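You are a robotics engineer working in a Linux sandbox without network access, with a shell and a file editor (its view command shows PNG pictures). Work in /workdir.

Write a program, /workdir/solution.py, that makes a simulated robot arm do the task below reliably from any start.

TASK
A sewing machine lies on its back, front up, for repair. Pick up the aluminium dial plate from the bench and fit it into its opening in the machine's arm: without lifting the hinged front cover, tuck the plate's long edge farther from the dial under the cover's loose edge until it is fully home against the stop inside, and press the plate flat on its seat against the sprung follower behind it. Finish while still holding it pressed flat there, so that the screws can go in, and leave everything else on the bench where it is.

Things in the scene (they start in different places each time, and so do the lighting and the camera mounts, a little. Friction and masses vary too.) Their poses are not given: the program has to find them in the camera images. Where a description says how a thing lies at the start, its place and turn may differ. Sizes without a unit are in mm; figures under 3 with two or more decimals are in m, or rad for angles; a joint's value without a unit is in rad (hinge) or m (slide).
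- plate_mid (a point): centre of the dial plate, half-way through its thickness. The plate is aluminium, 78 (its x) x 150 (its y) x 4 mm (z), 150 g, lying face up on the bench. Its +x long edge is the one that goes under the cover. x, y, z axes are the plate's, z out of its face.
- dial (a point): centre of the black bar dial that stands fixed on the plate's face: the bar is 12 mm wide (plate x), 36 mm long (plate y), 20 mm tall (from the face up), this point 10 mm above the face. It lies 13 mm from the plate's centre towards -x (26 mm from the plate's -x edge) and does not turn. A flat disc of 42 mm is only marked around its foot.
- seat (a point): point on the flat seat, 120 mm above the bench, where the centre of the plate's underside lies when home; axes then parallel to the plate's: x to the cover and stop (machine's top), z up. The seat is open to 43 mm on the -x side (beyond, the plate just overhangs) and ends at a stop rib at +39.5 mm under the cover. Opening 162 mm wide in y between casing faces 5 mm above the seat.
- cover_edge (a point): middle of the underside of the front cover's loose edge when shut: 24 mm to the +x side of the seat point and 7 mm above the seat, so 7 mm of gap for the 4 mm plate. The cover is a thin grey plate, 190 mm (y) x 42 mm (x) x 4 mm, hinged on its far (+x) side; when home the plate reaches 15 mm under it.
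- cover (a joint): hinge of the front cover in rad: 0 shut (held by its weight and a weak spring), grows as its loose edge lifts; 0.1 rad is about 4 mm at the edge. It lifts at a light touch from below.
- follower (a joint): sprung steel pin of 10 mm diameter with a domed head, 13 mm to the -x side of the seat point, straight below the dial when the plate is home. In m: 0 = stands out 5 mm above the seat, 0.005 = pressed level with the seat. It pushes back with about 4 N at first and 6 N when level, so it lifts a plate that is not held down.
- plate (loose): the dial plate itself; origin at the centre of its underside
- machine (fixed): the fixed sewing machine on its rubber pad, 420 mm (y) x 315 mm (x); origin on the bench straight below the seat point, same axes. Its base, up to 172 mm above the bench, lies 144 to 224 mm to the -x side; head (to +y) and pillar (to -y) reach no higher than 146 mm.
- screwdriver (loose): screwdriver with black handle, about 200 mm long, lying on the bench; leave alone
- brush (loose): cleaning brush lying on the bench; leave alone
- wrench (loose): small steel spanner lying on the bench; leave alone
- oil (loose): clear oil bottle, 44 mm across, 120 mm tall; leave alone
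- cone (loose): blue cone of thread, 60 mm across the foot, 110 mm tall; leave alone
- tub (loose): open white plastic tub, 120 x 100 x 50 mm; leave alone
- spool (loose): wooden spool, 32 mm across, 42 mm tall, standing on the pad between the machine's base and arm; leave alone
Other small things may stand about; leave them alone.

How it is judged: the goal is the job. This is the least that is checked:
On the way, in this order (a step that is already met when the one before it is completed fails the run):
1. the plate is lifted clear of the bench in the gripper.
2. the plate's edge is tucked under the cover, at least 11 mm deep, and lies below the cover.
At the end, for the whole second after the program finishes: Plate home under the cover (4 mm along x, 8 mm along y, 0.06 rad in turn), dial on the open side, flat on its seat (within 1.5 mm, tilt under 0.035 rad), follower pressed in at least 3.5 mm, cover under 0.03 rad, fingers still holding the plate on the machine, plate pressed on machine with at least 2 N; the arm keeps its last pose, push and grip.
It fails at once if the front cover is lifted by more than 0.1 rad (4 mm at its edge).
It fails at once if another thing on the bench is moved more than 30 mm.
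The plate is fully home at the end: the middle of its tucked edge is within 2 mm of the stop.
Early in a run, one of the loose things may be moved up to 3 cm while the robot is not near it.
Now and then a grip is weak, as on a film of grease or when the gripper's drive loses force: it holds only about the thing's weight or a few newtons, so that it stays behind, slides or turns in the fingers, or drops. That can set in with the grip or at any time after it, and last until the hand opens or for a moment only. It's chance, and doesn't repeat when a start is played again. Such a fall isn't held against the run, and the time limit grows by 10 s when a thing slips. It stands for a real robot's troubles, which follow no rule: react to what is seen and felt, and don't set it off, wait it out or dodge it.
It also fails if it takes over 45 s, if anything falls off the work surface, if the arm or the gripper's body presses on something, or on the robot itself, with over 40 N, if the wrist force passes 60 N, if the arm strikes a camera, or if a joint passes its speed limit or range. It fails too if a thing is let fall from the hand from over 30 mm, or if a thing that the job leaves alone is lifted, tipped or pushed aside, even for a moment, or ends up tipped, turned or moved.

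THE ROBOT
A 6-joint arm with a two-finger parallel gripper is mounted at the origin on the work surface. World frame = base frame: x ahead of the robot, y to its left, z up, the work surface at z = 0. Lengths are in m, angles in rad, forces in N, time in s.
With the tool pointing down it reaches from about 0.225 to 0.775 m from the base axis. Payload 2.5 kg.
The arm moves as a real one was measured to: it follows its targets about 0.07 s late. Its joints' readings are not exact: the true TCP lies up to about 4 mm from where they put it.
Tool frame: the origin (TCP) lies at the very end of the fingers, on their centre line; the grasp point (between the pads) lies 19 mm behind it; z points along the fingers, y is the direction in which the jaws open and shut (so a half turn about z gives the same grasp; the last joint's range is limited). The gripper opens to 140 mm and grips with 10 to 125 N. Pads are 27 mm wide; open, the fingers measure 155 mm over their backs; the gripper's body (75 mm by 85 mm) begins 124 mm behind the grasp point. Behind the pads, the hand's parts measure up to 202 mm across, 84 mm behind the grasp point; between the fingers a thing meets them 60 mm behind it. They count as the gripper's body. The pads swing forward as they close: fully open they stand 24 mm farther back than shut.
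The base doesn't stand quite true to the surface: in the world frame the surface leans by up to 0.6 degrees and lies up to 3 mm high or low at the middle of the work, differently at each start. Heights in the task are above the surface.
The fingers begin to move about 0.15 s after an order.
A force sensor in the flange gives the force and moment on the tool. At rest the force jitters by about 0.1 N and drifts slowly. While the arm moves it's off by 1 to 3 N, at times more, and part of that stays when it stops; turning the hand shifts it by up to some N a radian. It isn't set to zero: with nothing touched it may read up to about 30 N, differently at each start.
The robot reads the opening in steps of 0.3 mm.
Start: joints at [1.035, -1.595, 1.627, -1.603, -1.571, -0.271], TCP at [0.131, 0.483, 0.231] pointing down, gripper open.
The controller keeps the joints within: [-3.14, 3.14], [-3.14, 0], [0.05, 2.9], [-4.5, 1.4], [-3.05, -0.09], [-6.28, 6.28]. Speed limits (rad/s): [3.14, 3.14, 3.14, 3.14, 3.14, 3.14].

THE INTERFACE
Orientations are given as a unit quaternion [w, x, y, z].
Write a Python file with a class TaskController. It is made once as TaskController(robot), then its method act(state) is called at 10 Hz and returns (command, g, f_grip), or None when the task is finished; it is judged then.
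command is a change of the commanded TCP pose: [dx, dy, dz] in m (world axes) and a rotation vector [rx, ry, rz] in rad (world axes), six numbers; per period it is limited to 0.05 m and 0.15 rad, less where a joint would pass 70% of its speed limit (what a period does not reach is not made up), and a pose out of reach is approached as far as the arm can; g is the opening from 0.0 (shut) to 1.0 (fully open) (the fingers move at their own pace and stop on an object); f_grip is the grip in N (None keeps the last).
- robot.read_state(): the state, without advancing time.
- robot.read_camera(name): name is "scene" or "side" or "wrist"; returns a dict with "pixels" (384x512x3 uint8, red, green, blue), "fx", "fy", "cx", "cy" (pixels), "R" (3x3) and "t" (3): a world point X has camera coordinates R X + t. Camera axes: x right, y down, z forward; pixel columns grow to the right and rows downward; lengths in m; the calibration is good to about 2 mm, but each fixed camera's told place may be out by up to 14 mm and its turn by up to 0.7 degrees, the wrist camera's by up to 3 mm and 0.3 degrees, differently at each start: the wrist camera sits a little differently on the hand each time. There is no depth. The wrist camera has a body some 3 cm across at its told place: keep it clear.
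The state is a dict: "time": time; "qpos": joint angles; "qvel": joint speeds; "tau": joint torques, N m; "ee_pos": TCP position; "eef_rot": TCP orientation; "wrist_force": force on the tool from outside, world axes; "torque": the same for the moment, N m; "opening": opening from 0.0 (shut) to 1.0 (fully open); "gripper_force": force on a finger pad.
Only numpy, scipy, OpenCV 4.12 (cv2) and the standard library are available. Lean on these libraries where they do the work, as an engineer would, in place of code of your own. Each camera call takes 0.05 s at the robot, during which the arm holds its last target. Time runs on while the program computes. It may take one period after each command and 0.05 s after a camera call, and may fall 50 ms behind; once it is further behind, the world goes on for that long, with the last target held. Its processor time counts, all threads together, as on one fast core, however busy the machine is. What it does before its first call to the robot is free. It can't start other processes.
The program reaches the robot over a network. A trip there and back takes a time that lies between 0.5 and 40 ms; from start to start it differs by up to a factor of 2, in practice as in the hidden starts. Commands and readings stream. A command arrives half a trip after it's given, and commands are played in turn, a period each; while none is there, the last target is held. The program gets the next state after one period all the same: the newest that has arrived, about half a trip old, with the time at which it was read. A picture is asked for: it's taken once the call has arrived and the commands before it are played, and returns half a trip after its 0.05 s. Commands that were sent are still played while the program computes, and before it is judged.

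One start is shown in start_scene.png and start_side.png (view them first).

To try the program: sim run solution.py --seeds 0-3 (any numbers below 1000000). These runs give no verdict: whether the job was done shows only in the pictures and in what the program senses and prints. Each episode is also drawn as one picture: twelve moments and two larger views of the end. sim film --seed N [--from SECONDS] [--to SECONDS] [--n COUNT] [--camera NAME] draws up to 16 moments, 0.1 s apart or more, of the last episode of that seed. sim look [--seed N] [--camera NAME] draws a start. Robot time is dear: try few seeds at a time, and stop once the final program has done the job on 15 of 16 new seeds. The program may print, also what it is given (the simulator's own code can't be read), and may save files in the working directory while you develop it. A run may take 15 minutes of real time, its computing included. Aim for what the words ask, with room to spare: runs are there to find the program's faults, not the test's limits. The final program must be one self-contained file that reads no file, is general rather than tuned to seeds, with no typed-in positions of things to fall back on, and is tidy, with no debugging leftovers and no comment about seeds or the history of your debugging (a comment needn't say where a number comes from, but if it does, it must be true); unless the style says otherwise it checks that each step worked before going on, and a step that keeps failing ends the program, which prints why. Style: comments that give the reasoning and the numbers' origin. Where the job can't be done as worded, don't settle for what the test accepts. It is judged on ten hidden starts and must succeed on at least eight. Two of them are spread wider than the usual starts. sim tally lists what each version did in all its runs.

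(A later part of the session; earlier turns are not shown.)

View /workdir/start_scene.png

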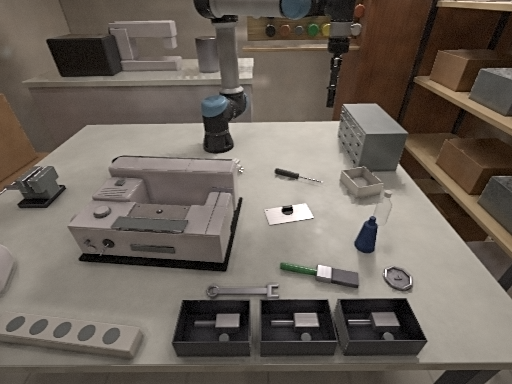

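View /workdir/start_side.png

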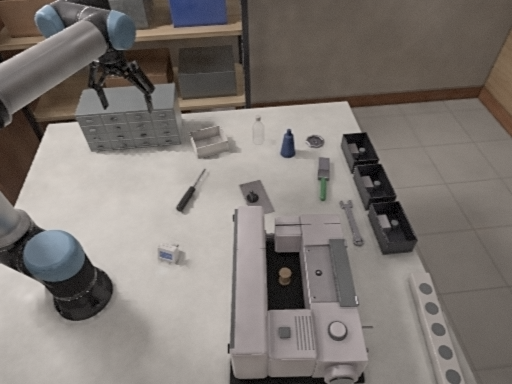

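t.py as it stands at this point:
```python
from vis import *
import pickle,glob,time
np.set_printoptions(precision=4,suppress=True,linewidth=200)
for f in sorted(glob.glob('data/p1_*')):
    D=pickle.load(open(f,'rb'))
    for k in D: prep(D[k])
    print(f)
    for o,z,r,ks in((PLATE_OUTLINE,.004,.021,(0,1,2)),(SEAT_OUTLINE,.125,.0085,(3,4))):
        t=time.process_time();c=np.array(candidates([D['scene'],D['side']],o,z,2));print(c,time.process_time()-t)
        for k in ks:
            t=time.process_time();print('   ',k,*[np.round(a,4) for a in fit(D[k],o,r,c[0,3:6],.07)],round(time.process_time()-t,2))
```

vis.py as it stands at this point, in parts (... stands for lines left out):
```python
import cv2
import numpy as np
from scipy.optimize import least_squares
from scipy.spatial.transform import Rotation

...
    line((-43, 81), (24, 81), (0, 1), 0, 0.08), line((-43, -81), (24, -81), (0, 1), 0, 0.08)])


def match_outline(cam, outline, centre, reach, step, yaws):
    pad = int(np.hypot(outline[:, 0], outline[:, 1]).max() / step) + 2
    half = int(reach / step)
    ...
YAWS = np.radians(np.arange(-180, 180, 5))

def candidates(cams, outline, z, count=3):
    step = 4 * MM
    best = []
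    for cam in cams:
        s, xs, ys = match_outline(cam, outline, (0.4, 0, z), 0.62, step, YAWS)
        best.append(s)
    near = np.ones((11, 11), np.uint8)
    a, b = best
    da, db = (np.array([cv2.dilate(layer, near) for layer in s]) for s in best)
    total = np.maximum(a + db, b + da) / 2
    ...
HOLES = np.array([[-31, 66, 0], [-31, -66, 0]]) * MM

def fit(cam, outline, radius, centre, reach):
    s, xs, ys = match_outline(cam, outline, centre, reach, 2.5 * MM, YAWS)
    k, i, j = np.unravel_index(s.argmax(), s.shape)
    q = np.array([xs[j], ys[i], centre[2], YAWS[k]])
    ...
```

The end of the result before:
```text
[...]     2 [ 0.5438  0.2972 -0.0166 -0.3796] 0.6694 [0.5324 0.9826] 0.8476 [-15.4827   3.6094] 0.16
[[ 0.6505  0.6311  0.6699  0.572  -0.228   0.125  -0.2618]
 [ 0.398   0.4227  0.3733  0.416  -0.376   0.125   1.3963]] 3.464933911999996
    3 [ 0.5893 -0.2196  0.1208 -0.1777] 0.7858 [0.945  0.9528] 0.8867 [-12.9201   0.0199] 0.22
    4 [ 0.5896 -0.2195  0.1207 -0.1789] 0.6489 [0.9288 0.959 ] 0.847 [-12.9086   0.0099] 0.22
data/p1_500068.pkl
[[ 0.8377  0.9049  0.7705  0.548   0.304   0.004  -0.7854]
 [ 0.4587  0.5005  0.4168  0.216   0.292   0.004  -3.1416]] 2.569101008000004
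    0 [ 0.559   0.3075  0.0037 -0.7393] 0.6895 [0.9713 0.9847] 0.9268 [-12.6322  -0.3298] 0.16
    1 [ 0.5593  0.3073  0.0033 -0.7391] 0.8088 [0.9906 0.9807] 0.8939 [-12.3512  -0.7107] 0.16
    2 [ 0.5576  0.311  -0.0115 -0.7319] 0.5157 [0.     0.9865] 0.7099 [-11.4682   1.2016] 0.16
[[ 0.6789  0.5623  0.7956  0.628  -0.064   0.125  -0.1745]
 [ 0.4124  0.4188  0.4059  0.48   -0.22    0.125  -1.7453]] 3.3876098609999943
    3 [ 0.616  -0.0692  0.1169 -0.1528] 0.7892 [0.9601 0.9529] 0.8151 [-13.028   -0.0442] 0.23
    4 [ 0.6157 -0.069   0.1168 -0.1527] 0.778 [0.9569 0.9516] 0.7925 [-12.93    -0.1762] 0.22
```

```bash
cd /workdir; python3 - <<'E'
s=open('vis.py').read()
a=s.index('def match_outline');b=s.index('YAWS =')
s=s[:a]+'''def edge_field(cam, centre, half, step):
    view = top_view(cam, pose(centre), 2 * half, step / 2)
    view = cv2.GaussianBlur(view, (0, 0), 1.2)[::2, ::2]
    gx, gy = (cv2.Sobel(view, cv2.CV_32F, *d, scale=0.25) for d in ((1, 0), (0, 1)))
    size = np.sqrt(gx * gx + gy * gy + 0.06 ** 2)
    gx, gy = gx / size, gy / size
    return np.array([gx, gy, gx * gx - gy * gy, 2 * gx * gy])


def match_outline(cams, outline, centre, reach, step):
    pad = int(np.hypot(outline[:, 0], outline[:, 1]).max() / step) + 2
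    half = int(reach / step)
    shape = (fft.next_fast_len(2 * (half + pad) + 1, real=True),) * 2
    fields = fft.rfft2([edge_field(cam, centre, half + pad, step) for cam in cams], shape)
    signed, weight = outline[:, 4:5], outline[:, 5:6]
    scores = []
    for yaw in YAWS:
        turn = level_pose(0, 0, 0, yaw)[:2, :2].T
        col, row = (np.rint(outline[:, :2] @ turn / step).astype(int) + pad).T
        nx, ny = (outline[:, 2:4] @ turn).T
        kernel = np.zeros((2 * pad + 1, 2 * pad + 1, 4), np.float32)
        np.add.at(kernel, (row, col), weight * np.hstack([
            signed * np.column_stack([nx, ny]),
            (1 - signed) * np.column_stack([nx * nx - ny * ny, 2 * nx * ny])]))
        product = (fields * fft.rfft2(kernel.transpose(2, 0, 1), shape).conj()).sum(1)
        scores.append(fft.irfft2(product, shape)[:, :2 * half + 1, :2 * half + 1])
    axis = np.arange(-half, half + 1) * step
    return np.stack(scores, 1), centre[0] + axis, centre[1] + axis

'''+s[b:]
s=s.replace('''    best = []
    for cam in cams:
        s, xs, ys = match_outline(cam, outline, (0.4, 0, z), 0.62, step, YAWS)
        best.append(s)
''','''    best, xs, ys = match_outline(cams, outline, (0.4, 0.05, z), 0.55, step)
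''').replace('step = 4 * MM','step = 4.5 * MM')
s=s.replace('s, xs, ys = match_outline(cam, outline, centre, reach, 2.5 * MM, YAWS)','(s,), xs, ys = match_outline([cam], outline, centre, reach, 2.5 * MM)').replace('import numpy as np','import numpy as np\nfrom scipy import fft')
open('vis.py','w').write(s)
E
python3 t.py | grep -v '^    [0-3]'
cat > ctl.py <<'E'
import pickle
np.set_printoptions(precision=2,suppress=True,linewidth=200)
DOWN=np.array([[0,1,0,0],[1,0,0,0],[0,0,-1,0],[0,0,0,1.]])
class TaskController:
    def __init__(s,robot): s.r=robot; s.g=None; s.D={}; s.o=1.; s.z=np.zeros(6); s.F=np.eye(4)
    def act(s,st):
        s.st=st
        s.tcp=pose(st['ee_pos'],Rotation.from_quat(st['eef_rot'],scalar_first=True).as_rotvec())
        if s.g is None: s.T=s.tcp.copy();s.g=s.run()
        return next(s.g,None)
    def step(s,T):
        c=np.r_[T[:3,3]-s.T[:3,3],Rotation.from_matrix(T[:3,:3]@s.T[:3,:3].T).as_rotvec()];s.T=T
        yield c,s.o,60
    def wait(s,n,log=False):
        for i in range(n):
            yield from s.step(s.T)
            if log: s.log('w')
    def move(s,T,v=0.04):
        A=s.T.copy();d=T[:3,3]-A[:3,3];w=Rotation.from_matrix(T[:3,:3]@A[:3,:3].T).as_rotvec()
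        n=int(1.57*max(np.linalg.norm(d)/v,np.linalg.norm(w)/0.14,2))+1
        for a in 0.5-0.5*np.cos(np.linspace(0,np.pi,n+1)[1:]):
            B=pose(rotvec=w*a)@A;B[:3,3]=A[:3,3]+d*a
            yield from s.step(B)
    def w(s):
        w=np.r_[s.st['wrist_force'],s.st['torque']]-s.z
        return np.r_[w[:3]@s.F[:3,:3],w[3:]@s.F[:3,:3]]
    def log(s,tag):
        I=np.linalg.inv(s.F)
        print(tag,round(s.st['time'],2),(I@s.T)[:3,3]/MM,(I@s.tcp)[:3,3]/MM,s.w(),round(s.st['opening']*140,1),round(s.st['gripper_force'],1))
    def cam(s,n,key):
        s.D[key]=s.r.read_camera(n);s.D[key]['tcp']=s.tcp;return prep(dict(s.D[key]))
    def tare(s):
        yield from s.wait(4)
        s.z=np.r_[s.st['wrist_force'],s.st['torque']]
    def run(s):
        cams=[s.cam(n,n) for n in('scene','side')]
        S=level_pose(*candidates(cams,SEAT_OUTLINE,.125)[0][3:]);P=level_pose(*candidates(cams,PLATE_OUTLINE,.004)[0][3:])
        yield from s.wait(1,True)
        yield from s.move(S@pose((-.013,-.04,.08))@DOWN);yield from s.wait(2)
        r=fit(s.cam('wrist','seat'),SEAT_OUTLINE,.0085,S[:3,3],.06);print(r);S=level_pose(*r[0])
        yield from s.move(P@pose((-.013,-.04,.19))@DOWN);yield from s.wait(2)
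        r=fit(s.cam('wrist','plate'),PLATE_OUTLINE,.021,P[:3,3],.07);print(r);P=level_pose(*r[0])
        s.o=36/140;s.F=P
        yield from s.move(P@pose((-.013,0,.15))@DOWN)
        yield from s.move(P@pose((-.013,0,.006))@DOWN,.025)
        yield from s.tare()
        for i in range(30):
            yield from s.step(pose((0,0,-.0005))@s.T);s.log('t')
            if s.w()[2]>3:break
        T=s.T.copy();T[2,3]=s.tcp[2,3]+.0015
        yield from s.step(T);s.o=0
        yield from s.wait(8,True)
        s.cam('wrist','grip');s.D['P']=P;s.D['S']=S
        H=np.linalg.inv(P)@s.T
        yield from s.move(pose((0,0,.165))@s.T,.025);yield from s.wait(2,True);s.cam('wrist','lift')
        yield from s.move(S@pose((-.023,0,.05))@H);s.F=S
        yield from s.move(S@pose((-.023,0,.013))@H,.015)
        yield from s.tare();s.cam('wrist','above')
        for i in range(40):
            yield from s.step(pose((0,0,-.0005))@s.T);s.log('p')
            if s.w()[2]>12:break
        yield from s.wait(5,True);s.cam('wrist','down')
        for i in range(40):
            yield from s.step(pose(S[:3,0]*(.0015 if i<12 else .0004))@s.T);s.log('s')
            if s.w()[0]<-18:break
        yield from s.wait(5,True);s.cam('wrist','home')
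        pickle.dump(s.D,open(f'/workdir/data/p2_{int(abs(s.D["side"]["t"][0])*1e6)}.pkl','wb'))
E
cat vis.py ctl.py > probe2.py; sim run probe2.py --seeds 6-7
```

```text
data/p1_459571.pkl
[[ 0.8449  0.8796  0.8102  0.382   0.2525  0.004   1.0472]
 [ 0.4769  0.4832  0.4707  0.778   0.059   0.004  -2.618 ]] 0.2836559390000001
[[ 0.7231  0.6518  0.7945  0.652  -0.0895  0.125  -0.0873]
 [ 0.4251  0.388   0.4621  0.517  -0.1615  0.125   1.5708]] 0.15686804999999993
    4 [ 0.6447 -0.0809  0.1151 -0.0754] 0.8225 [0.956 0.959] 0.8412 [-13.0041  -0.2262] 0.04
data/p1_464863.pkl
[[ 0.8046  0.8356  0.7737  0.4855  0.266   0.004  -2.7053]
 [ 0.4304  0.4597  0.401   0.166   0.3515  0.004   2.8798]] 0.14323068500000002
[[ 0.6939  0.6443  0.7436  0.607  -0.1165  0.125  -0.1745]
 [ 0.3944  0.4168  0.372   0.463  -0.202   0.125   1.309 ]] 0.16583872399999988
    4 [ 0.6243 -0.1101  0.1208 -0.152 ] 0.8264 [0.9523 0.9578] 0.904 [-13.0399   0.2964] 0.04
data/p1_472756.pkl
[[ 0.8105  0.7569  0.864   0.4945  0.2345  0.004   1.8326]
 [ 0.4837  0.5517  0.4156  0.2425  0.3065  0.004  -0.4363]] 0.1362756329999999
[[ 0.6006  0.399   0.8021  0.616  -0.085   0.125   0.1745]
 [ 0.4243  0.4222  0.4264  0.517  -0.2605  0.125   1.5708]] 0.15294064900000004
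    4 [ 0.6164 -0.0698  0.1197  0.1939] 0.8254 [0.9433 0.9538] 0.9267 [-12.9482   0.0248] 0.04
data/p1_474134.pkl
[[ 0.7934  0.8934  0.6935  0.4945  0.374   0.004  -0.9599]
 [ 0.4422  0.4582  0.4262  0.2335  0.293   0.004   2.2689]] 0.13811981299999987
[[ 0.6071  0.4228  0.7915  0.643  -0.0535  0.125   0.    ]
 [ 0.3966  0.3484  0.4448  0.535  -0.2335  0.125  -1.5708]] 0.15889099100000026
    4 [ 0.61   -0.0469  0.1377 -2.9914] 0.6362 [0.2596 0.4185] 0.8626 [-12.9325   0.0043] 0.04
data/p1_479952.pkl
[[ 0.6994  0.7332  0.6657  0.517   0.3155  0.004  -0.3491]
 [ 0.4809  0.524   0.4378  0.724   0.212   0.004  -0.5236]] 0.13561246299999974
[[ 0.6499  0.6074  0.6923  0.571  -0.229   0.125  -0.2618]
 [ 0.3952  0.4418  0.3589  0.418  -0.4045  0.125   1.4835]] 0.1900501229999998
    4 [ 0.5896 -0.2195  0.1207 -0.1789] 0.6848 [0.9289 0.9589] 0.847 [-12.9084   0.0095] 0.04
data/p1_500068.pkl
[[ 0.8351  0.9089  0.7614  0.5485  0.302   0.004  -0.7854]
 [ 0.4675  0.3831  0.5518  0.3775  0.5135  0.004   1.2217]] 0.16212335200000005
[[ 0.6897  0.5912  0.7882  0.6295 -0.0625  0.125  -0.1745]
 [ 0.4299  0.4436  0.4163  0.481  -0.22    0.125  -1.7453]] 0.16027757200000003
    4 [ 0.6157 -0.069   0.1168 -0.1527] 0.7966 [0.9568 0.9515] 0.7925 [-12.9301  -0.1765] 0.04
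seed 6: ran (21.76 s, 0.53 s of it while the program computed)
  peaks (forces smoothed over 0.04 s; joint_speed as a share of its limit): {'wrist_N': 34.37, 'joint_speed': 0.37}
  printed:
    w 0.78 [130.85 482.58 231.2 ] [130.85 482.58 231.2 ] [-2.96  7.36  0.67  0.2   0.07  0.07] 139.9 0.0
    (array([ 0.56, -0.04,  0.12, -0.04]), np.float32(0.7094223), (0.95073401927948, 0.9552684426307678), 0.8582583665847778, array([-13.08,   0.08]))
    (array([0.45, 0.26, 0.01, 1.44]), np.float32(0.654919), (0.9836452007293701, 0.9840847253799438), 0.9619439244270325, array([-12.84,  -0.69]))
    t 7.65 [-13.    0.    5.5] [-12.98  -0.02   5.91] [ 0.16  0.34  0.16 -0.01  0.   -0.01] 35.9 0.0
    t 7.75 [-13.   0.   5.] [-13.    -0.01   5.43] [ 0.2  -0.03  0.18  0.    0.01 -0.  ] 35.9 0.0
    t 7.85 [-13.    0.    4.5] [-13.     0.     4.93] [0.47 0.25 0.21 0.   0.01 0.  ] 35.9 0.0
    t 7.95 [-13.   0.   4.] [-12.99  -0.01   4.43] [0.03 0.28 0.55 0.01 0.   0.  ] 35.9 0.0
    t 8.05 [-13.    0.    3.5] [-13.     0.01   3.92] [ 0.31  0.27  0.31  0.01  0.   -0.  ] 35.9 0.0
    t 8.15 [-13.   0.   3.] [-13.     0.     3.42] [0.2  0.46 0.36 0.01 0.   0.01] 35.9 0.0
    t 8.25 [-13.    0.    2.5] [-13.     0.     2.92] [ 0.38  0.07 -0.18  0.01  0.01 -0.  ] 35.9 0.0
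    t 8.35 [-13.   0.   2.] [-13.     0.     2.42] [ 0.03  0.33  0.16  0.01  0.   -0.  ] 35.9 0.0
    t 8.45 [-13.    0.    1.5] [-13.    -0.01   1.93] [ 0.35  0.14  0.22  0.01 -0.    0.01] 35.9 0.0
    t 8.55 [-13.   0.   1.] [-13.     0.     1.42] [-0.    0.4  -0.    0.01  0.01  0.  ] 35.9 0.0
    t 8.65 [-13.    0.    0.5] [-13.     0.     0.92] [ 0.6   0.22  0.23  0.   -0.    0.01] 35.9 0.0
    t 8.75 [-13.   0.   0.] [-13.     0.     0.43] [0.25 0.35 0.42 0.01 0.   0.01] 35.9 0.0
    t 8.85 [-13.    0.   -0.5] [-13.    -0.01  -0.06] [0.36 0.36 0.39 0.01 0.01 0.  ] 35.9 0.0
    t 8.95 [-13.   0.  -1.] [-12.99   0.    -0.58] [0.76 0.37 0.15 0.01 0.01 0.  ] 35.9 0.0
    t 9.05 [-13.    0.   -1.5] [-13.     0.    -1.07] [ 0.18  0.17  0.38 -0.    0.01  0.01] 35.9 0.0
    t 9.15 [-13.   0.  -2.] [-13.    -0.    -1.57] [0.31 0.37 0.01 0.01 0.01 0.  ] 35.9 0.0
    t 9.25 [-13.    0.   -2.5] [-13.    -0.01  -2.07] [ 0.29  0.15 -0.07  0.01  0.01 -0.  ] 35.9 0.0
    t 9.35 [-13.   0.  -3.] [-12.91  -0.2   -2.31] [-0.66  1.41  7.85  0.62  0.26  0.01] 35.9 4.1
    w 9.55 [-13.     0.    -0.81] [-12.97  -0.06  -0.9 ] [ 0.15  0.46  0.06 -0.    0.01 -0.  ] 35.9 0.0
    w 9.65 [-13.     0.    -0.81] [-12.98  -0.04  -0.77] [ 0.29  0.18 -0.23  0.    0.02 -0.  ] 31.9 0.0
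    w 9.75 [-13.     0.    -0.81] [-12.93  -0.2   -0.62] [-0.59  0.19  7.39  0.03  0.18  0.01] 8.9 59.7
    w 9.85 [-13.     0.    -0.81] [-12.89  -0.28  -0.53] [ 0.28 -0.01  3.47  0.02  0.01 -0.  ] 8.9 60.7
    w 9.95 [-13.     0.    -0.81] [-12.88  -0.28  -0.52] [ 0.05 -0.21  3.42  0.01  0.02 -0.  ] 8.9 60.7
    w 10.05 [-13.     0.    -0.81] [-12.89  -0.27  -0.53] [-0.04 -0.43  3.54  0.02  0.01 -0.  ] 8.9 60.7
    w 10.15 [-13.     0.    -0.81] [-12.88  -0.28  -0.52] [ 0.17 -0.23  3.34  0.01  0.01  0.  ] 8.9 60.7
    w 10.25 [-13.     0.    -0.81] [-12.89  -0.28  -0.52] [ 0.08  0.17  3.43  0.01  0.02 -0.  ] 8.9 60.7
    w 11.53 [-13.     0.   164.19] [-12.97  -0.06 164.03] [ 0.07 -0.11 -1.99  0.01  0.04 -0.01] 8.9 60.2
    w 11.63 [-13.     0.   164.19] [-13.03   0.04 164.1 ] [-0.06  0.27 -2.6   0.02  0.06  0.  ] 8.9 60.2
    p 14.39 [-36.     0.    11.69] [-36.11   0.03  11.93] [-0.06 -0.2   0.28  0.   -0.01 -0.  ] 8.9 60.1
    p 14.49 [-36.     0.    11.19] [-36.13   0.04  11.44] [ 0.13 -0.37  0.66 -0.   -0.02 -0.  ] 8.9 60.1
    p 14.59 [-36.     0.    10.69] [-36.13   0.04  10.93] [ 0.04 -0.    0.45  0.01 -0.01 -0.02] 8.9 60.1
    p 14.69 [-36.     0.    10.19] [-36.13   0.04  10.43] [-0.27 -0.37  0.48  0.   -0.01 -0.  ] 8.9 60.1
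    p 14.79 [-36.     0.     9.69] [-36.13   0.04   9.94] [-0.45  0.02  0.58 -0.01 -0.    0.  ] 8.9 60.1
    p 14.89 [-36.     0.     9.19] [-36.13   0.04   9.44] [-0.43 -0.21  0.53  0.01 -0.02 -0.  ] 8.9 60.1
    p 14.99 [-36.     0.     8.69] [-36.13   0.03   8.94] [-0.23 -0.06  0.53 -0.   -0.02  0.  ] 8.9 60.1
    p 15.09 [-36.     0.     8.19] [-36.12   0.04   8.45] [ 0.08 -0.39  0.74  0.   -0.02  0.  ] 8.9 60.1
    p 15.19 [-36.     0.     7.69] [-36.13   0.05   7.94] [ 0.12 -0.4   0.3   0.   -0.01 -0.  ] 8.9 60.1
    p 15.29 [-36.     0.     7.19] [-36.14   0.04   7.43] [-0.24 -0.38  0.72  0.01 -0.02  0.  ] 8.9 60.1
    p 15.39 [-36.     0.     6.69] [-36.13   0.04   6.93] [ 0.1  -0.1   0.35  0.   -0.01  0.01] 8.9 60.1
    p 15.49 [-36.     0.     6.19] [-36.13   0.04   6.44] [-0.04 -0.32  0.52  0.   -0.01  0.01] 8.9 60.1
    p 15.59 [-36.     0.     5.69] [-36.01  -0.     6.12] [-0.93 -0.14  4.39  0.04  0.13 -0.  ] 8.9 60.5
    p 15.69 [-36.     0.     5.19] [-35.93  -0.02   5.75] [-0.8  -0.12  4.78  0.04  0.11  0.01] 8.9 60.5
    p 15.79 [-36.     0.     4.69] [-35.92  -0.02   5.27] [-0.37  0.24  4.83  0.06  0.14  0.01] 8.9 60.6
    p 15.89 [-36.     0.     4.19] [-35.93  -0.02   4.78] [-1.    0.12  4.61  0.07  0.17  0.01] 8.9 60.6
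    p 15.99 [-36.     0.     3.69] [-35.9   -0.03   4.3 ] [-0.6   0.03  4.65  0.05  0.11  0.01] 8.9 60.6
    p 16.09 [-36.     0.     3.19] [-35.89  -0.03   3.82] [-0.89  0.29  4.88  0.06  0.14  0.01] 8.9 60.6
    p 16.19 [-36.     0.     2.69] [-35.89  -0.03   3.33] [-1.02 -0.28  5.31  0.06  0.17  0.  ] 8.9 60.6
    p 16.29 [-36.     0.     2.19] [-35.88  -0.03   2.84] [-1.03 -0.05  5.37  0.06  0.2   0.  ] 8.9 60.7
    p 16.39 [-36.     0.     1.69] [-35.89  -0.04   2.36] [-1.21 -0.28  5.44  0.05  0.17  0.  ] 8.9 60.7
    p 16.49 [-36.     0.     1.19] [-35.79  -0.04   1.96] [-1.43  0.6   8.19  0.12  0.28 -0.01] 8.9 60.8
    p 16.59 [-36.     0.     0.69] [-35.66  -0.08   1.67] [-1.36  0.92 10.97  0.05  0.37 -0.03] 8.9 61.3
    p 16.69 [-36.     0.     0.19] [-35.45  -0.18   1.56] [-2.43  0.64 17.13  0.1   0.91 -0.02] 8.9 61.9
    w 16.79 [-36.     0.     0.19] [-35.28  -0.26   1.52] [-2.8   1.16 19.84  0.09  1.02 -0.01] 8.9 62.2
    w 16.89 [-36.     0.     0.19] [-35.26  -0.27   1.53] [-2.68  0.82 19.5   0.07  0.98 -0.02] 8.9 62.1
    w 16.99 [-36.     0.     0.19] [-35.26  -0.26   1.53] [-2.77  0.79 19.51  0.06  0.97 -0.01] 8.9 62.1
    w 17.09 [-36.     0.     0.19] [-35.27  -0.26   1.52] [-2.92  0.98 19.19  0.07  0.97 -0.01] 8.9 62.1
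    w 17.19 [-36.     0.     0.19] [-35.26  -0.26   1.53] [-2.97  0.78 19.26  0.07  0.97 -0.01] 8.9 62.1
    s 17.38 [-34.5    0.     0.19] [-34.98  -0.23   1.53] [-3.86  0.57 19.91 -0.07  1.19 -0.02] 8.9 62.1
    s 17.48 [-33.    -0.     0.19] [-33.62  -0.37   1.53] [-3.72  0.17 19.09 -0.23  1.24 -0.02] 8.9 62.1
    s 17.57 [-31.5   -0.     0.19] [-32.12  -0.41   1.53] [-3.56 -0.22 19.36 -0.27  1.29 -0.03] 8.9 62.1
    s 17.68 [-30.    -0.     0.19] [-30.62  -0.42   1.54] [-4.49 -0.41 19.04 -0.29  1.31 -0.02] 8.9 62.1
    s 17.77 [-28.5   -0.     0.19] [-29.13  -0.43   1.53] [-3.52 -0.2  19.72 -0.29  1.34 -0.03] 8.9 62.1
    s 17.88 [-27.    -0.     0.19] [-27.64  -0.42   1.52] [-3.55 -0.11 19.4  -0.3   1.34 -0.02] 8.9 62.1
    s 17.98 [-25.5   -0.     0.19] [-26.15  -0.42   1.52] [-4.11 -0.48 19.17 -0.3   1.36 -0.02] 8.9 62.1
    s 18.07 [-24.    -0.     0.19] [-24.66  -0.42   1.51] [-3.62 -0.43 19.67 -0.31  1.37 -0.03] 8.9 62.0
    s 18.18 [-22.5   -0.     0.19] [-23.17  -0.42   1.5 ] [-3.79 -0.37 19.18 -0.32  1.38 -0.03] 8.9 62.0
    s 18.27 [-21.    -0.     0.19] [-21.68  -0.41   1.5 ] [-3.92  0.02 18.6  -0.33  1.39 -0.03] 8.9 62.0
    s 18.38 [-19.5   -0.     0.19] [-20.19  -0.41   1.48] [-3.91 -0.34 18.9  -0.33  1.4  -0.03] 8.9 62.0
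    s 18.48 [-18.    -0.     0.19] [-18.7   -0.41   1.48] [-3.95 -0.28 18.8  -0.34  1.4  -0.03] 8.9 61.9
    s 18.57 [-17.6   -0.     0.19] [-17.43  -0.41   1.47] [-3.36 -0.28 18.56 -0.33  1.32 -0.03] 8.9 61.9
    s 18.68 [-17.2   -0.     0.19] [-16.95  -0.42   1.46] [-3.58 -0.3  18.68 -0.35  1.32 -0.03] 8.9 61.9
    s 18.77 [-16.8   -0.     0.19] [-16.57  -0.41   1.45] [-3.3  -0.19 18.39 -0.35  1.33 -0.03] 8.9 61.9
    s 18.88 [-16.4   -0.     0.19] [-16.17  -0.4    1.46] [-3.62 -0.76 18.32 -0.34  1.37 -0.02] 8.9 61.9
    s 18.98 [-16.    -0.     0.19] [-15.77  -0.4    1.46] [-3.69 -0.3  18.52 -0.34  1.36 -0.03] 8.9 61.9
    s 19.07 [-15.6   -0.     0.19] [-15.38  -0.4    1.45] [-3.27 -0.38 18.21 -0.34  1.31 -0.03] 8.9 61.9
    s 19.18 [-15.2   -0.     0.19] [-14.98  -0.4    1.45] [-3.41 -0.08 18.42 -0.33  1.32 -0.02] 8.9 61.9
    s 19.27 [-14.8   -0.     0.19] [-14.58  -0.4    1.44] [-3.33 -0.45 18.08 -0.34  1.37 -0.02] 8.9 61.9
    s 19.38 [-14.4   -0.     0.19] [-14.18  -0.41   1.45] [-3.38 -0.22 18.34 -0.34  1.36 -0.02] 8.9 61.9
    s 19.48 [-14.    -0.     0.19] [-13.8   -0.4    1.44] [-4.25 -0.09 18.9  -0.32  1.61 -0.1 ] 8.9 62.0
    s 19.57 [-13.6   -0.     0.19] [-13.68  -0.4    1.41] [-7.71  0.05 21.49 -0.27  2.85 -0.11] 8.9 62.2
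    s 19.68 [-13.2   -0.     0.19] [-13.57  -0.4    1.39] [-11.04   0.03  23.53  -0.22   4.03  -0.09] 8.9 62.5
    s 19.77 [-12.8   -0.     0.19] [-13.47  -0.41   1.39] [-15.07   0.26  26.12  -0.17   5.23  -0.1 ] 8.9 62.8
    s 19.88 [-12.4   -0.     0.19] [-13.38  -0.41   1.39] [-18.37   0.44  28.41  -0.12   6.44  -0.09] 8.9 63.0
    w 19.98 [-12.4   -0.     0.19] [-13.32  -0.4    1.39] [-20.94   0.47  29.95  -0.09   7.18  -0.1 ] 8.9 63.2
    w 20.07 [-12.4   -0.     0.19] [-13.32  -0.41   1.39] [-20.75   0.4   29.72  -0.11   7.15  -0.1 ] 8.9 63.1
    w 20.18 [-12.4   -0.     0.19] [-13.32  -0.42   1.39] [-20.77   0.6   29.79  -0.1    7.13  -0.09] 8.9 63.1
    w 20.27 [-12.4   -0.     0.19] [-13.32  -0.4    1.39] [-21.1    0.64  29.69  -0.1    7.13  -0.09] 8.9 63.1
    w 20.38 [-12.4   -0.     0.19] [-13.32  -0.41   1.39] [-20.79   0.53  29.73  -0.12   7.14  -0.1 ] 8.9 63.1
seed 7: ran (21.97 s, 0.55 s of it while the program computed)
  peaks (forces smoothed over 0.04 s; joint_speed as a share of its limit): {'wrist_N': 55.45, 'joint_speed': 0.31}
  printed:
    w 0.78 [130.86 482.59 231.2 ] [130.86 482.59 231.19] [ 1.59 -4.88  0.36 -0.11 -0.03  0.01] 139.9 0.0
    (array([ 0.63,  0.01,  0.12, -0.09]), np.float32(0.7678625), (0.9548940062522888, 0.9572508335113525), 0.8576232194900513, array([-13.06,  -0.11]))
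    (array([0.46, 0.43, 0.01, 1.57]), np.float32(0.79418695), (0.9899536967277527, 0.9803759455680847), 0.953308641910553, array([-13.03,   0.36]))
    t 7.92 [-13.    0.    5.5] [-13.    -0.02   5.88] [-0.54 -0.03  0.01 -0.   -0.    0.  ] 35.9 0.0
    t 8.02 [-13.   0.   5.] [-13.    -0.01   5.39] [-0.33  0.11  0.25 -0.01 -0.    0.01] 35.9 0.0
    t 8.12 [-13.    0.    4.5] [-13.01  -0.     4.88] [-0.53  0.18 -0.39  0.   -0.01  0.01] 35.9 0.0
    t 8.22 [-13.   0.   4.] [-13.     0.01   4.38] [-0.84  0.01 -0.36 -0.    0.01  0.01] 35.9 0.0
    t 8.32 [-13.    0.    3.5] [-13.     0.     3.88] [-0.73  0.46 -0.4  -0.01  0.    0.01] 35.9 0.0
    t 8.42 [-13.   0.   3.] [-13.     0.     3.38] [-0.42 -0.15 -0.24 -0.01  0.    0.01] 35.9 0.0
    t 8.52 [-13.    0.    2.5] [-13.     0.01   2.88] [-1.   -0.24 -0.11 -0.01  0.01  0.02] 35.9 0.0
    t 8.62 [-13.   0.   2.] [-13.01   0.01   2.37] [-0.67 -0.09  0.04 -0.01  0.    0.02] 35.9 0.0
    t 8.72 [-13.    0.    1.5] [-13.     0.01   1.88] [-0.9  -0.16 -0.26 -0.01  0.    0.01] 35.9 0.0
    t 8.82 [-13.   0.   1.] [-13.     0.     1.39] [-0.81 -0.13 -0.17 -0.01  0.    0.02] 35.9 0.0
    t 8.92 [-13.    0.    0.5] [-13.     0.     0.88] [-0.92 -0.16 -0.45 -0.01 -0.01  0.01] 35.9 0.0
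    t 9.02 [-13.   0.  -0.] [-13.    -0.     0.39] [-0.22  0.11 -0.04 -0.   -0.    0.01] 35.9 0.0
    t 9.12 [-13.    0.   -0.5] [-13.     0.    -0.11] [-0.67 -0.12 -0.31 -0.01 -0.01  0.01] 35.9 0.0
    t 9.22 [-13.   0.  -1.] [-13.01  -0.01  -0.61] [-0.78 -0.07 -0.21 -0.   -0.01  0.01] 35.9 0.0
    t 9.32 [-13.    0.   -1.5] [-13.     0.01  -1.13] [-0.61  0.22 -0.54 -0.01 -0.02  0.01] 35.9 0.0
    t 9.42 [-13.   0.  -2.] [-12.85  -0.19  -1.3 ] [-1.28  1.4   5.69  0.34  0.09  0.03] 35.9 3.1
    w 9.62 [-13.    0.    0.2] [-12.96  -0.06   0.18] [-0.16 -0.09 -0.1  -0.   -0.02  0.  ] 35.9 0.0
    w 9.72 [-13.    0.    0.2] [-12.98  -0.02   0.25] [-0.56  0.08 -0.32  0.   -0.01  0.01] 30.1 0.0
    w 9.82 [-13.    0.    0.2] [-12.86  -0.22   0.5 ] [-0.74  0.25  1.34  0.04 -0.02  0.01] 8.9 60.8
    w 9.92 [-13.    0.    0.2] [-12.86  -0.21   0.48] [-0.24 -0.24  2.4  -0.01 -0.1   0.01] 8.9 61.0
    w 10.02 [-13.    0.    0.2] [-12.87  -0.21   0.48] [-0.42  0.07  2.51 -0.02 -0.09  0.01] 8.9 61.0
    w 10.12 [-13.    0.    0.2] [-12.86  -0.2    0.47] [-0.57 -0.05  2.43 -0.02 -0.1   0.01] 8.9 61.0
    w 10.22 [-13.    0.    0.2] [-12.86  -0.21   0.49] [-0.27  0.14  2.22 -0.01 -0.1   0.01] 8.9 61.0
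    w 10.32 [-13.    0.    0.2] [-12.87  -0.21   0.48] [-0.48 -0.06  2.13 -0.02 -0.09  0.02] 8.9 61.0
    w 11.59 [-13.    0.  165.2] [-12.96  -0.07 165.16] [-1.06 -0.05 -1.86 -0.02  0.01  0.02] 8.9 60.6
    w 11.69 [-13.    0.  165.2] [-13.03   0.04 165.12] [-0.78  0.09 -2.21 -0.01  0.02  0.01] 8.9 60.6
    p 14.62 [-36.    0.   12.7] [-36.08   0.01  12.94] [ 0.08  0.08  0.26 -0.    0.   -0.01] 8.9 61.5
    p 14.72 [-36.    0.   12.2] [-36.1    0.01  12.44] [-0.09  0.03  0.31  0.    0.   -0.  ] 8.9 61.5
    p 14.82 [-36.    0.   11.7] [-36.11   0.    11.93] [ 0.19 -0.15  0.25  0.   -0.   -0.  ] 8.9 61.5
    p 14.93 [-36.    0.   11.2] [-36.1    0.01  11.45] [-0.04  0.22 -0.03  0.   -0.   -0.01] 8.9 61.5
    p 15.03 [-36.    0.   10.7] [-36.1    0.01  10.94] [ 0.06  0.12 -0.07 -0.   -0.01 -0.  ] 8.9 61.5
    p 15.12 [-36.    0.   10.2] [-36.1    0.    10.43] [ 0.46  0.18 -0.09  0.01 -0.01 -0.01] 8.9 61.5
    p 15.22 [-36.    0.    9.7] [-36.11   0.01   9.93] [ 0.23 -0.05  0.04 -0.01 -0.01 -0.01] 8.9 61.5
    p 15.32 [-36.    0.    9.2] [-36.1    0.01   9.43] [ 0.8  -0.12  0.18  0.   -0.01  0.  ] 8.9 61.5
    p 15.43 [-36.    0.    8.7] [-36.1    0.01   8.94] [ 0.07  0.08  0.1   0.    0.   -0.  ] 8.9 61.5
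    p 15.53 [-36.    0.    8.2] [-36.09  -0.     8.46] [-0.34  0.3   1.47 -0.    0.07 -0.01] 8.9 61.6
    p 15.62 [-36.    0.    7.7] [-35.93  -0.01   8.21] [-0.12 -0.06  4.14  0.02  0.16 -0.01] 8.9 61.8
    p 15.72 [-36.    0.    7.2] [-35.91  -0.01   7.79] [-0.46  0.11  4.14  0.02  0.18  0.  ] 8.9 61.9
    p 15.82 [-36.    0.    6.7] [-35.88  -0.     7.33] [-0.67 -0.04  4.37  0.04  0.11 -0.  ] 8.9 61.9
    p 15.93 [-36.    0.    6.2] [-35.87  -0.     6.85] [-0.84  0.82  4.28  0.04  0.14 -0.01] 8.9 61.9
    p 16.02 [-36.    0.    5.7] [-35.86  -0.     6.36] [-0.73  0.38  4.8   0.05  0.16 -0.01] 8.9 61.9
    p 16.12 [-36.    0.    5.2] [-35.87   0.     5.87] [-0.97  0.36  4.89  0.05  0.18  0.  ] 8.9 61.9
    p 16.23 [-36.    0.    4.7] [-35.85  -0.     5.39] [-0.96  0.35  4.77  0.06  0.21 -0.  ] 8.9 62.0
    p 16.32 [-36.    0.    4.2] [-35.84   0.     4.91] [-0.42  0.24  5.11  0.06  0.11 -0.01] 8.9 62.0
    p 16.43 [-36.    0.    3.7] [-35.76  -0.03   4.54] [-0.83 -0.06  8.04  0.06  0.35  0.01] 8.9 62.2
    p 16.52 [-36.    0.    3.2] [-35.63  -0.04   4.26] [-1.09 -0.23 10.62  0.13  0.47  0.04] 8.9 62.6
    p 16.62 [-36.    0.    2.7] [-35.49  -0.04   4.01] [-2.34 -0.57 13.45  0.23  0.65  0.05] 8.9 62.9
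    w 16.73 [-36.    0.    2.7] [-35.37  -0.02   3.91] [-2.07 -0.15 15.34  0.35  0.69  0.06] 8.9 63.1
    w 16.82 [-36.    0.    2.7] [-35.34  -0.01   3.93] [-1.79 -0.4  14.72  0.34  0.65  0.06] 8.9 63.1
    w 16.93 [-36.    0.    2.7] [-35.34  -0.02   3.93] [-2.33 -0.02 14.94  0.34  0.65  0.06] 8.9 63.1
    w 17.02 [-36.    0.    2.7] [-35.35  -0.01   3.92] [-1.96 -0.18 15.16  0.35  0.64  0.06] 8.9 63.1
    w 17.12 [-36.    0.    2.7] [-35.34  -0.02   3.93] [-1.79 -0.24 15.    0.34  0.65  0.06] 8.9 63.1
    s 17.3 [-34.5   0.    2.7] [-34.98   0.07   3.93] [-2.36  0.33 15.54  0.5   0.87  0.07] 8.9 63.1
    s 17.4 [-33.    0.    2.7] [-33.56   0.11   3.94] [-2.97  0.13 15.54  0.57  0.88  0.05] 8.9 63.1
    s 17.5 [-31.5   0.    2.7] [-32.05   0.1    3.96] [-2.72  0.34 15.33  0.56  0.91  0.06] 8.9 63.1
    s 17.6 [-30.    0.    2.7] [-30.54   0.09   3.98] [-2.63  0.44 15.88  0.58  0.95  0.06] 8.9 63.2
    s 17.7 [-28.5   0.    2.7] [-29.04   0.09   4.  ] [-2.68  0.48 15.97  0.58  0.97  0.06] 8.9 63.2
    s 17.8 [-27.    0.    2.7] [-27.53   0.09   4.02] [-2.94  0.54 16.5   0.58  1.02  0.05] 8.9 63.2
    s 17.9 [-25.5   0.    2.7] [-26.03   0.09   4.04] [-2.48  0.82 16.45  0.59  1.06  0.05] 8.9 63.2
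    s 18.0 [-24.    0.    2.7] [-24.53   0.09   4.06] [-2.57  0.53 17.3   0.59  1.09  0.06] 8.9 63.3
    s 18.1 [-22.5   0.    2.7] [-23.04   0.08   4.05] [-2.84  0.48 16.82  0.56  1.11  0.05] 8.9 63.3
    s 18.2 [-21.    0.    2.7] [-21.54   0.09   4.07] [-2.77  0.36 17.22  0.56  1.14  0.05] 8.9 63.3
    s 18.3 [-19.5   0.    2.7] [-20.04   0.09   4.08] [-2.98  0.32 17.4   0.55  1.17  0.05] 8.9 63.3
    s 18.4 [-18.    0.    2.7] [-18.54   0.07   4.09] [-3.1   0.35 17.53  0.53  1.19  0.04] 8.9 63.3
    s 18.5 [-17.6   0.    2.7] [-17.31   0.06   4.11] [-2.56  0.15 17.45  0.52  1.19  0.04] 8.9 63.3
    s 18.6 [-17.2   0.    2.7] [-16.86   0.07   4.12] [-2.72  0.25 17.13  0.52  1.14  0.04] 8.9 63.3
    s 18.7 [-16.8   0.    2.7] [-16.47   0.06   4.12] [-3.13  0.39 17.2   0.51  1.18  0.04] 8.9 63.3
    s 18.8 [-16.4   0.    2.7] [-16.08   0.07   4.11] [-2.4   0.71 17.25  0.52  1.16  0.03] 8.9 63.3
    s 18.9 [-16.    0.    2.7] [-15.68   0.06   4.11] [-2.68  0.4  16.98  0.51  1.15  0.04] 8.9 63.3
    s 19.0 [-15.6   0.    2.7] [-15.28   0.06   4.11] [-2.78  0.01 16.75  0.52  1.15  0.04] 8.9 63.3
    s 19.1 [-15.2   0.    2.7] [-14.88   0.06   4.12] [-1.91 -0.46 16.97  0.51  1.13  0.03] 8.9 63.3
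    s 19.2 [-14.8   0.    2.7] [-14.48   0.06   4.11] [-2.23  0.4  16.89  0.51  1.13  0.03] 8.9 63.3
    s 19.3 [-14.4   0.    2.7] [-14.09   0.06   4.12] [-2.24  0.18 17.1   0.51  1.13  0.03] 8.9 63.3
    s 19.4 [-14.    0.    2.7] [-13.68   0.07   4.12] [-2.56  0.04 16.89  0.51  1.16  0.05] 8.9 63.3
    s 19.5 [-13.6   0.    2.7] [-13.28   0.07   4.12] [-2.78  0.1  16.69  0.51  1.19  0.04] 8.9 63.3
    s 19.6 [-13.2   0.    2.7] [-12.92   0.06   4.11] [-3.55  0.65 17.41  0.5   1.49 -0.01] 8.9 63.4
    s 19.7 [-12.8   0.    2.7] [-12.75   0.06   4.07] [-6.01  0.27 18.78  0.46  2.41 -0.07] 8.9 63.5
    s 19.8 [-12.4   0.    2.7] [-12.64   0.05   4.02] [-9.3   0.07 20.22  0.42  3.45 -0.08] 8.9 63.6
    s 19.9 [-12.    0.    2.7] [-12.53   0.05   3.99] [-12.27   0.08  22.18   0.37   4.51  -0.08] 8.9 63.8
    s 20.0 [-11.6   0.    2.7] [-12.43   0.05   3.97] [-15.46  -0.01  23.99   0.33   5.59  -0.09] 8.9 64.0
    s 20.1 [-11.2   0.    2.7] [-12.28   0.03   3.98] [-19.02  -0.02  26.16   0.25   6.68  -0.12] 8.9 64.3
    w 20.2 [-11.2   0.    2.7] [-12.24   0.04   3.98] [-20.85   0.06  26.84   0.21   7.22  -0.13] 8.9 64.4
    w 20.3 [-11.2   0.    2.7] [-12.24   0.04   3.98] [-20.44   0.02  26.95   0.2    7.18  -0.12] 8.9 64.3
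    w 20.4 [-11.2   0.    2.7] [-12.24   0.04   3.98] [-20.34  -0.36  26.51   0.2    7.17  -0.12] 8.9 64.3
    w 20.5 [-11.2   0.    2.7] [-12.24   0.03   3.97] [-20.5    0.01  26.74   0.21   7.18  -0.12] 8.9 64.3
    w 20.6 [-11.2   0.    2.7] [-12.23   0.04   3.99] [-20.41  -0.28  27.09   0.21   7.19  -0.11] 8.9 64.3
seed 6 drawn, picture: /workdir/pics/film_9_6.png
seed 7 drawn, picture: /workdir/pics/film_9_7.png
2 run
```

View /workdir/pics/film_9_7.png

```bash
cd /workdir; python3 -c "
import pickle,glob,cv2,numpy as np
Ds=[pickle.load(open(f,'rb')) for f in sorted(glob.glob('data/p2_*'))]
cv2.imwrite('a.png',np.vstack([np.hstack([cv2.resize(D[k]['pixels'][80:320,156:356,::-1],None,fx=2,fy=2,interpolation=cv2.INTER_CUBIC) for k in ('grip','lift','above','down','home')]) for D in Ds]))
"; sim film --seed 7 --from 9.3 --to 10.4 --n 12 --camera wrist
```

View /workdir/a.png

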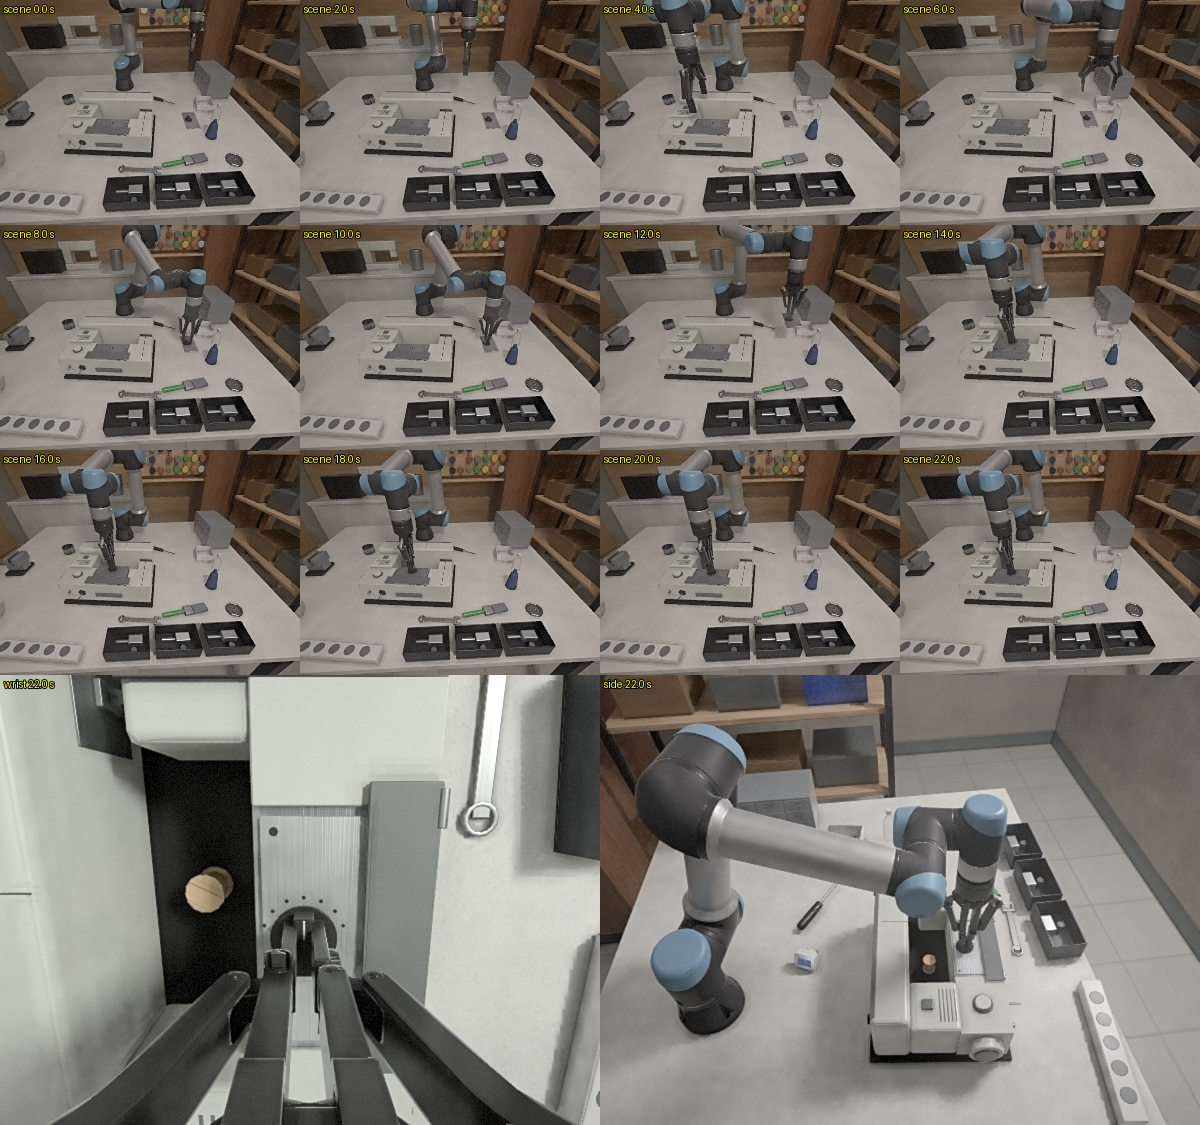

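```text
picture: /workdir/pics/part_0_7.png
```

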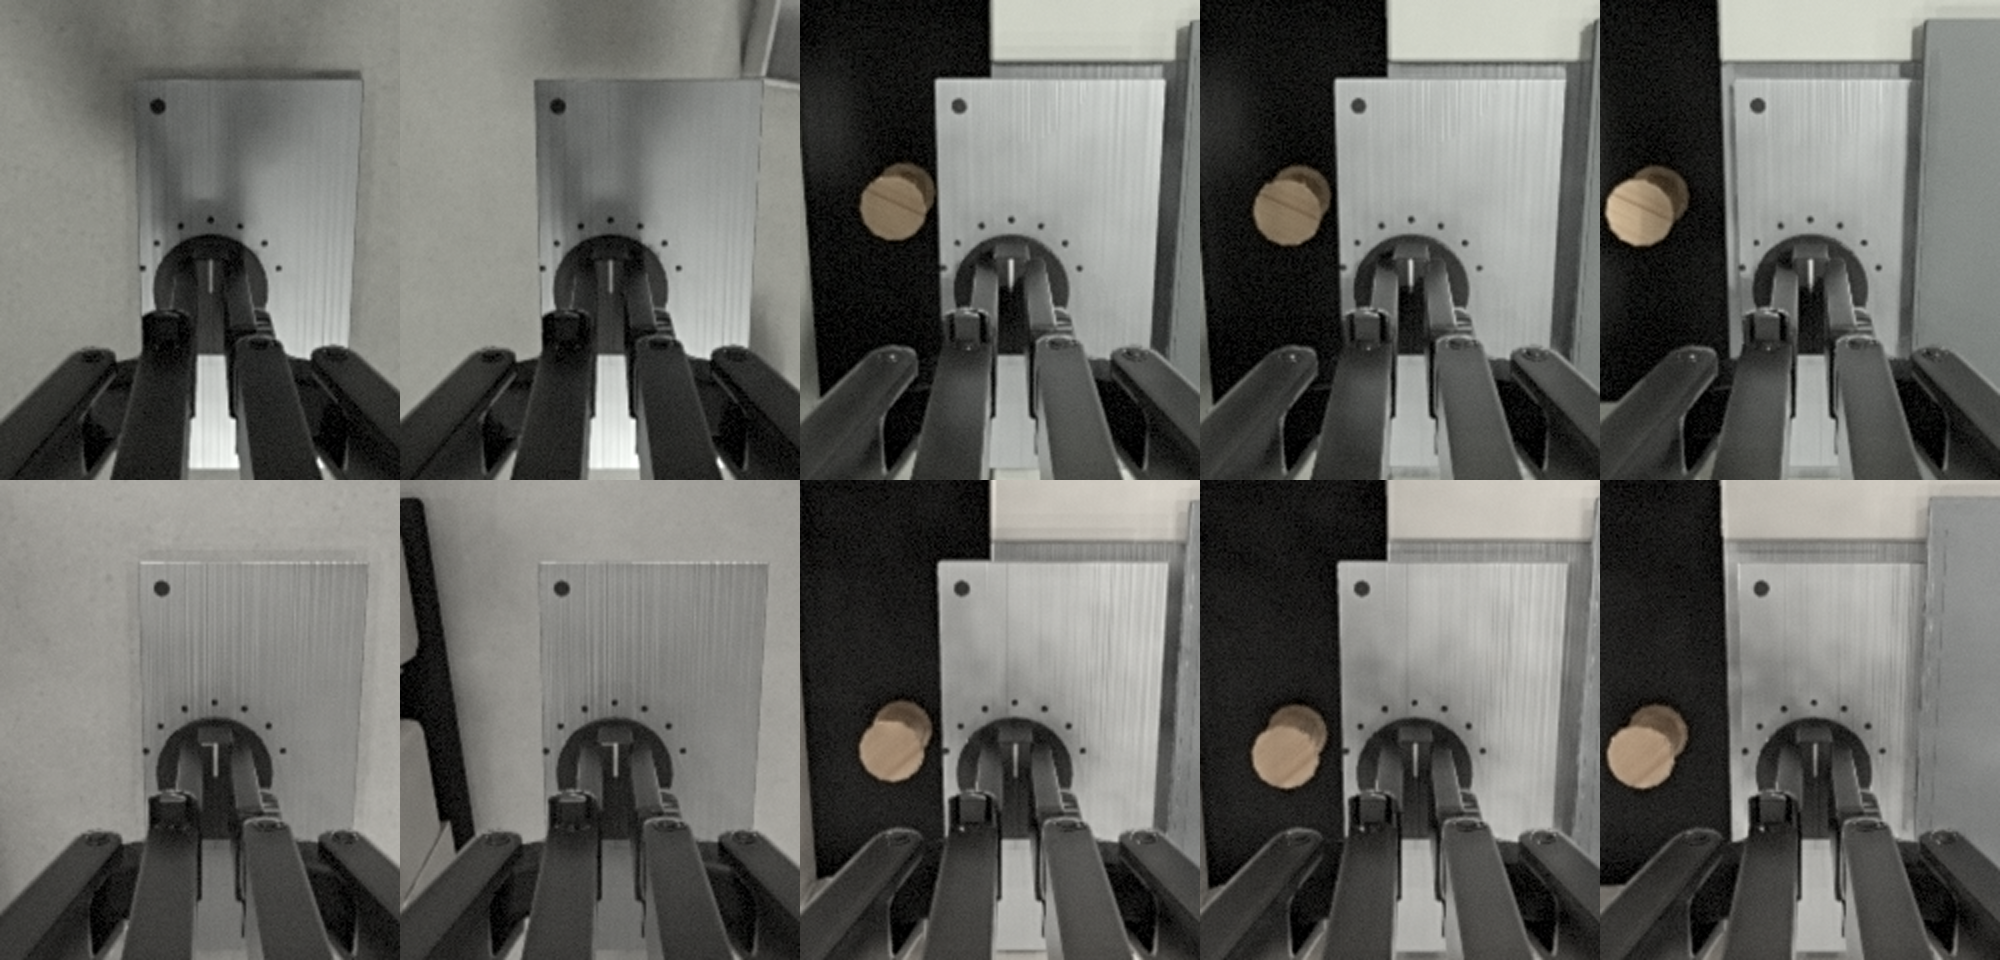

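View /workdir/pics/part_0_7.png

```bash
cd /workdir; cat > t2.py <<'E'
from vis import *
import pickle,glob,time
np.set_printoptions(precision=2,suppress=True,linewidth=200)
for f in sorted(glob.glob('data/p1_*')):
    D=pickle.load(open(f,'rb'))
    for k in D: prep(D[k])
    c=candidates([D['scene'],D['side']],PLATE_OUTLINE,.004,1)[0]
    r=fit(D[1],PLATE_OUTLINE,.021,c[3:6],.07)
    if min(r[2])<.9: continue
    T=level_pose(*r[0]);o=[]
    for a in np.radians(90+24*np.arange(-3,4)):
        m,pk=find_mark(D[1],T,(-.013+.026*np.cos(a),.026*np.sin(a)),.0012,.002)
        m=apply(np.linalg.inv(T),m)/MM+[13,0,0];o.append((np.hypot(*m[:2]),np.degrees(np.arctan2(m[1],m[0])),pk))
    print(np.array(o).T)
E
python3 t2.py; sim tally
```

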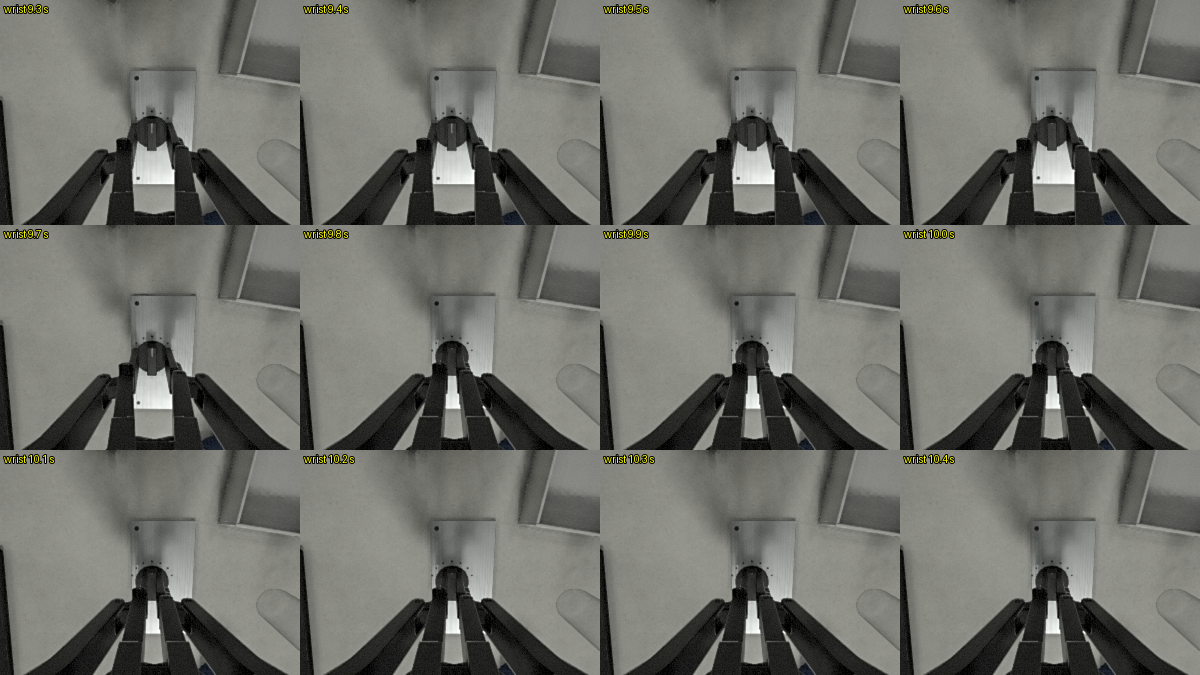

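```text
[[ 25.61  25.64  25.82  25.75  26.    26.23  25.96]
 [ 17.74  41.71  66.01  90.41 114.   138.22 161.99]
 [  0.93   0.96   0.96   0.93   0.     0.81   0.89]]
[[ 26.03  26.26  26.08  26.38  26.1   26.1   26.41]
 [ 18.08  42.06  66.17  89.79 113.85 138.36 162.53]
 [  0.95   0.94   0.93   0.77   0.93   0.93   0.89]]
[[ 25.75  25.7   25.71  25.65  25.84  26.12  26.3 ]
 [ 17.45  41.38  66.05  90.06 114.3  138.44 162.43]
 [  0.96   0.98   0.97   0.96   0.94   0.81   0.96]]
[[ 25.88  25.96  26.06  25.89  25.99  25.95  26.21]
 [ 17.9   41.91  65.78  89.87 114.06 137.87 162.41]
 [  0.97   0.97   0.94   0.97   0.96   0.96   0.9 ]]
[[ 25.89  25.89  25.87  25.79  25.77  25.86  25.76]
 [ 17.41  41.83  65.84  89.74 113.71 138.09 162.29]
 [  0.95   0.96   0.92   0.9    0.94   0.94   0.9 ]]
version 1, probe0.py: 1 runs, on seeds 0; peak wrist force 0 N, highest fall 0 mm, largest shift of a thing to be left alone 0 mm
version 2, probe1.py: 6 runs, on seeds 0-5; peak wrist force 3 N, highest fall 0 mm, largest shift of a thing to be left alone 0 mm
version 3, probe2.py: 2 runs, on seeds 6-7; peak wrist force 56 N, highest fall 0 mm, largest shift of a thing to be left alone 0 mm
The program as it stands hasn't run.
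```

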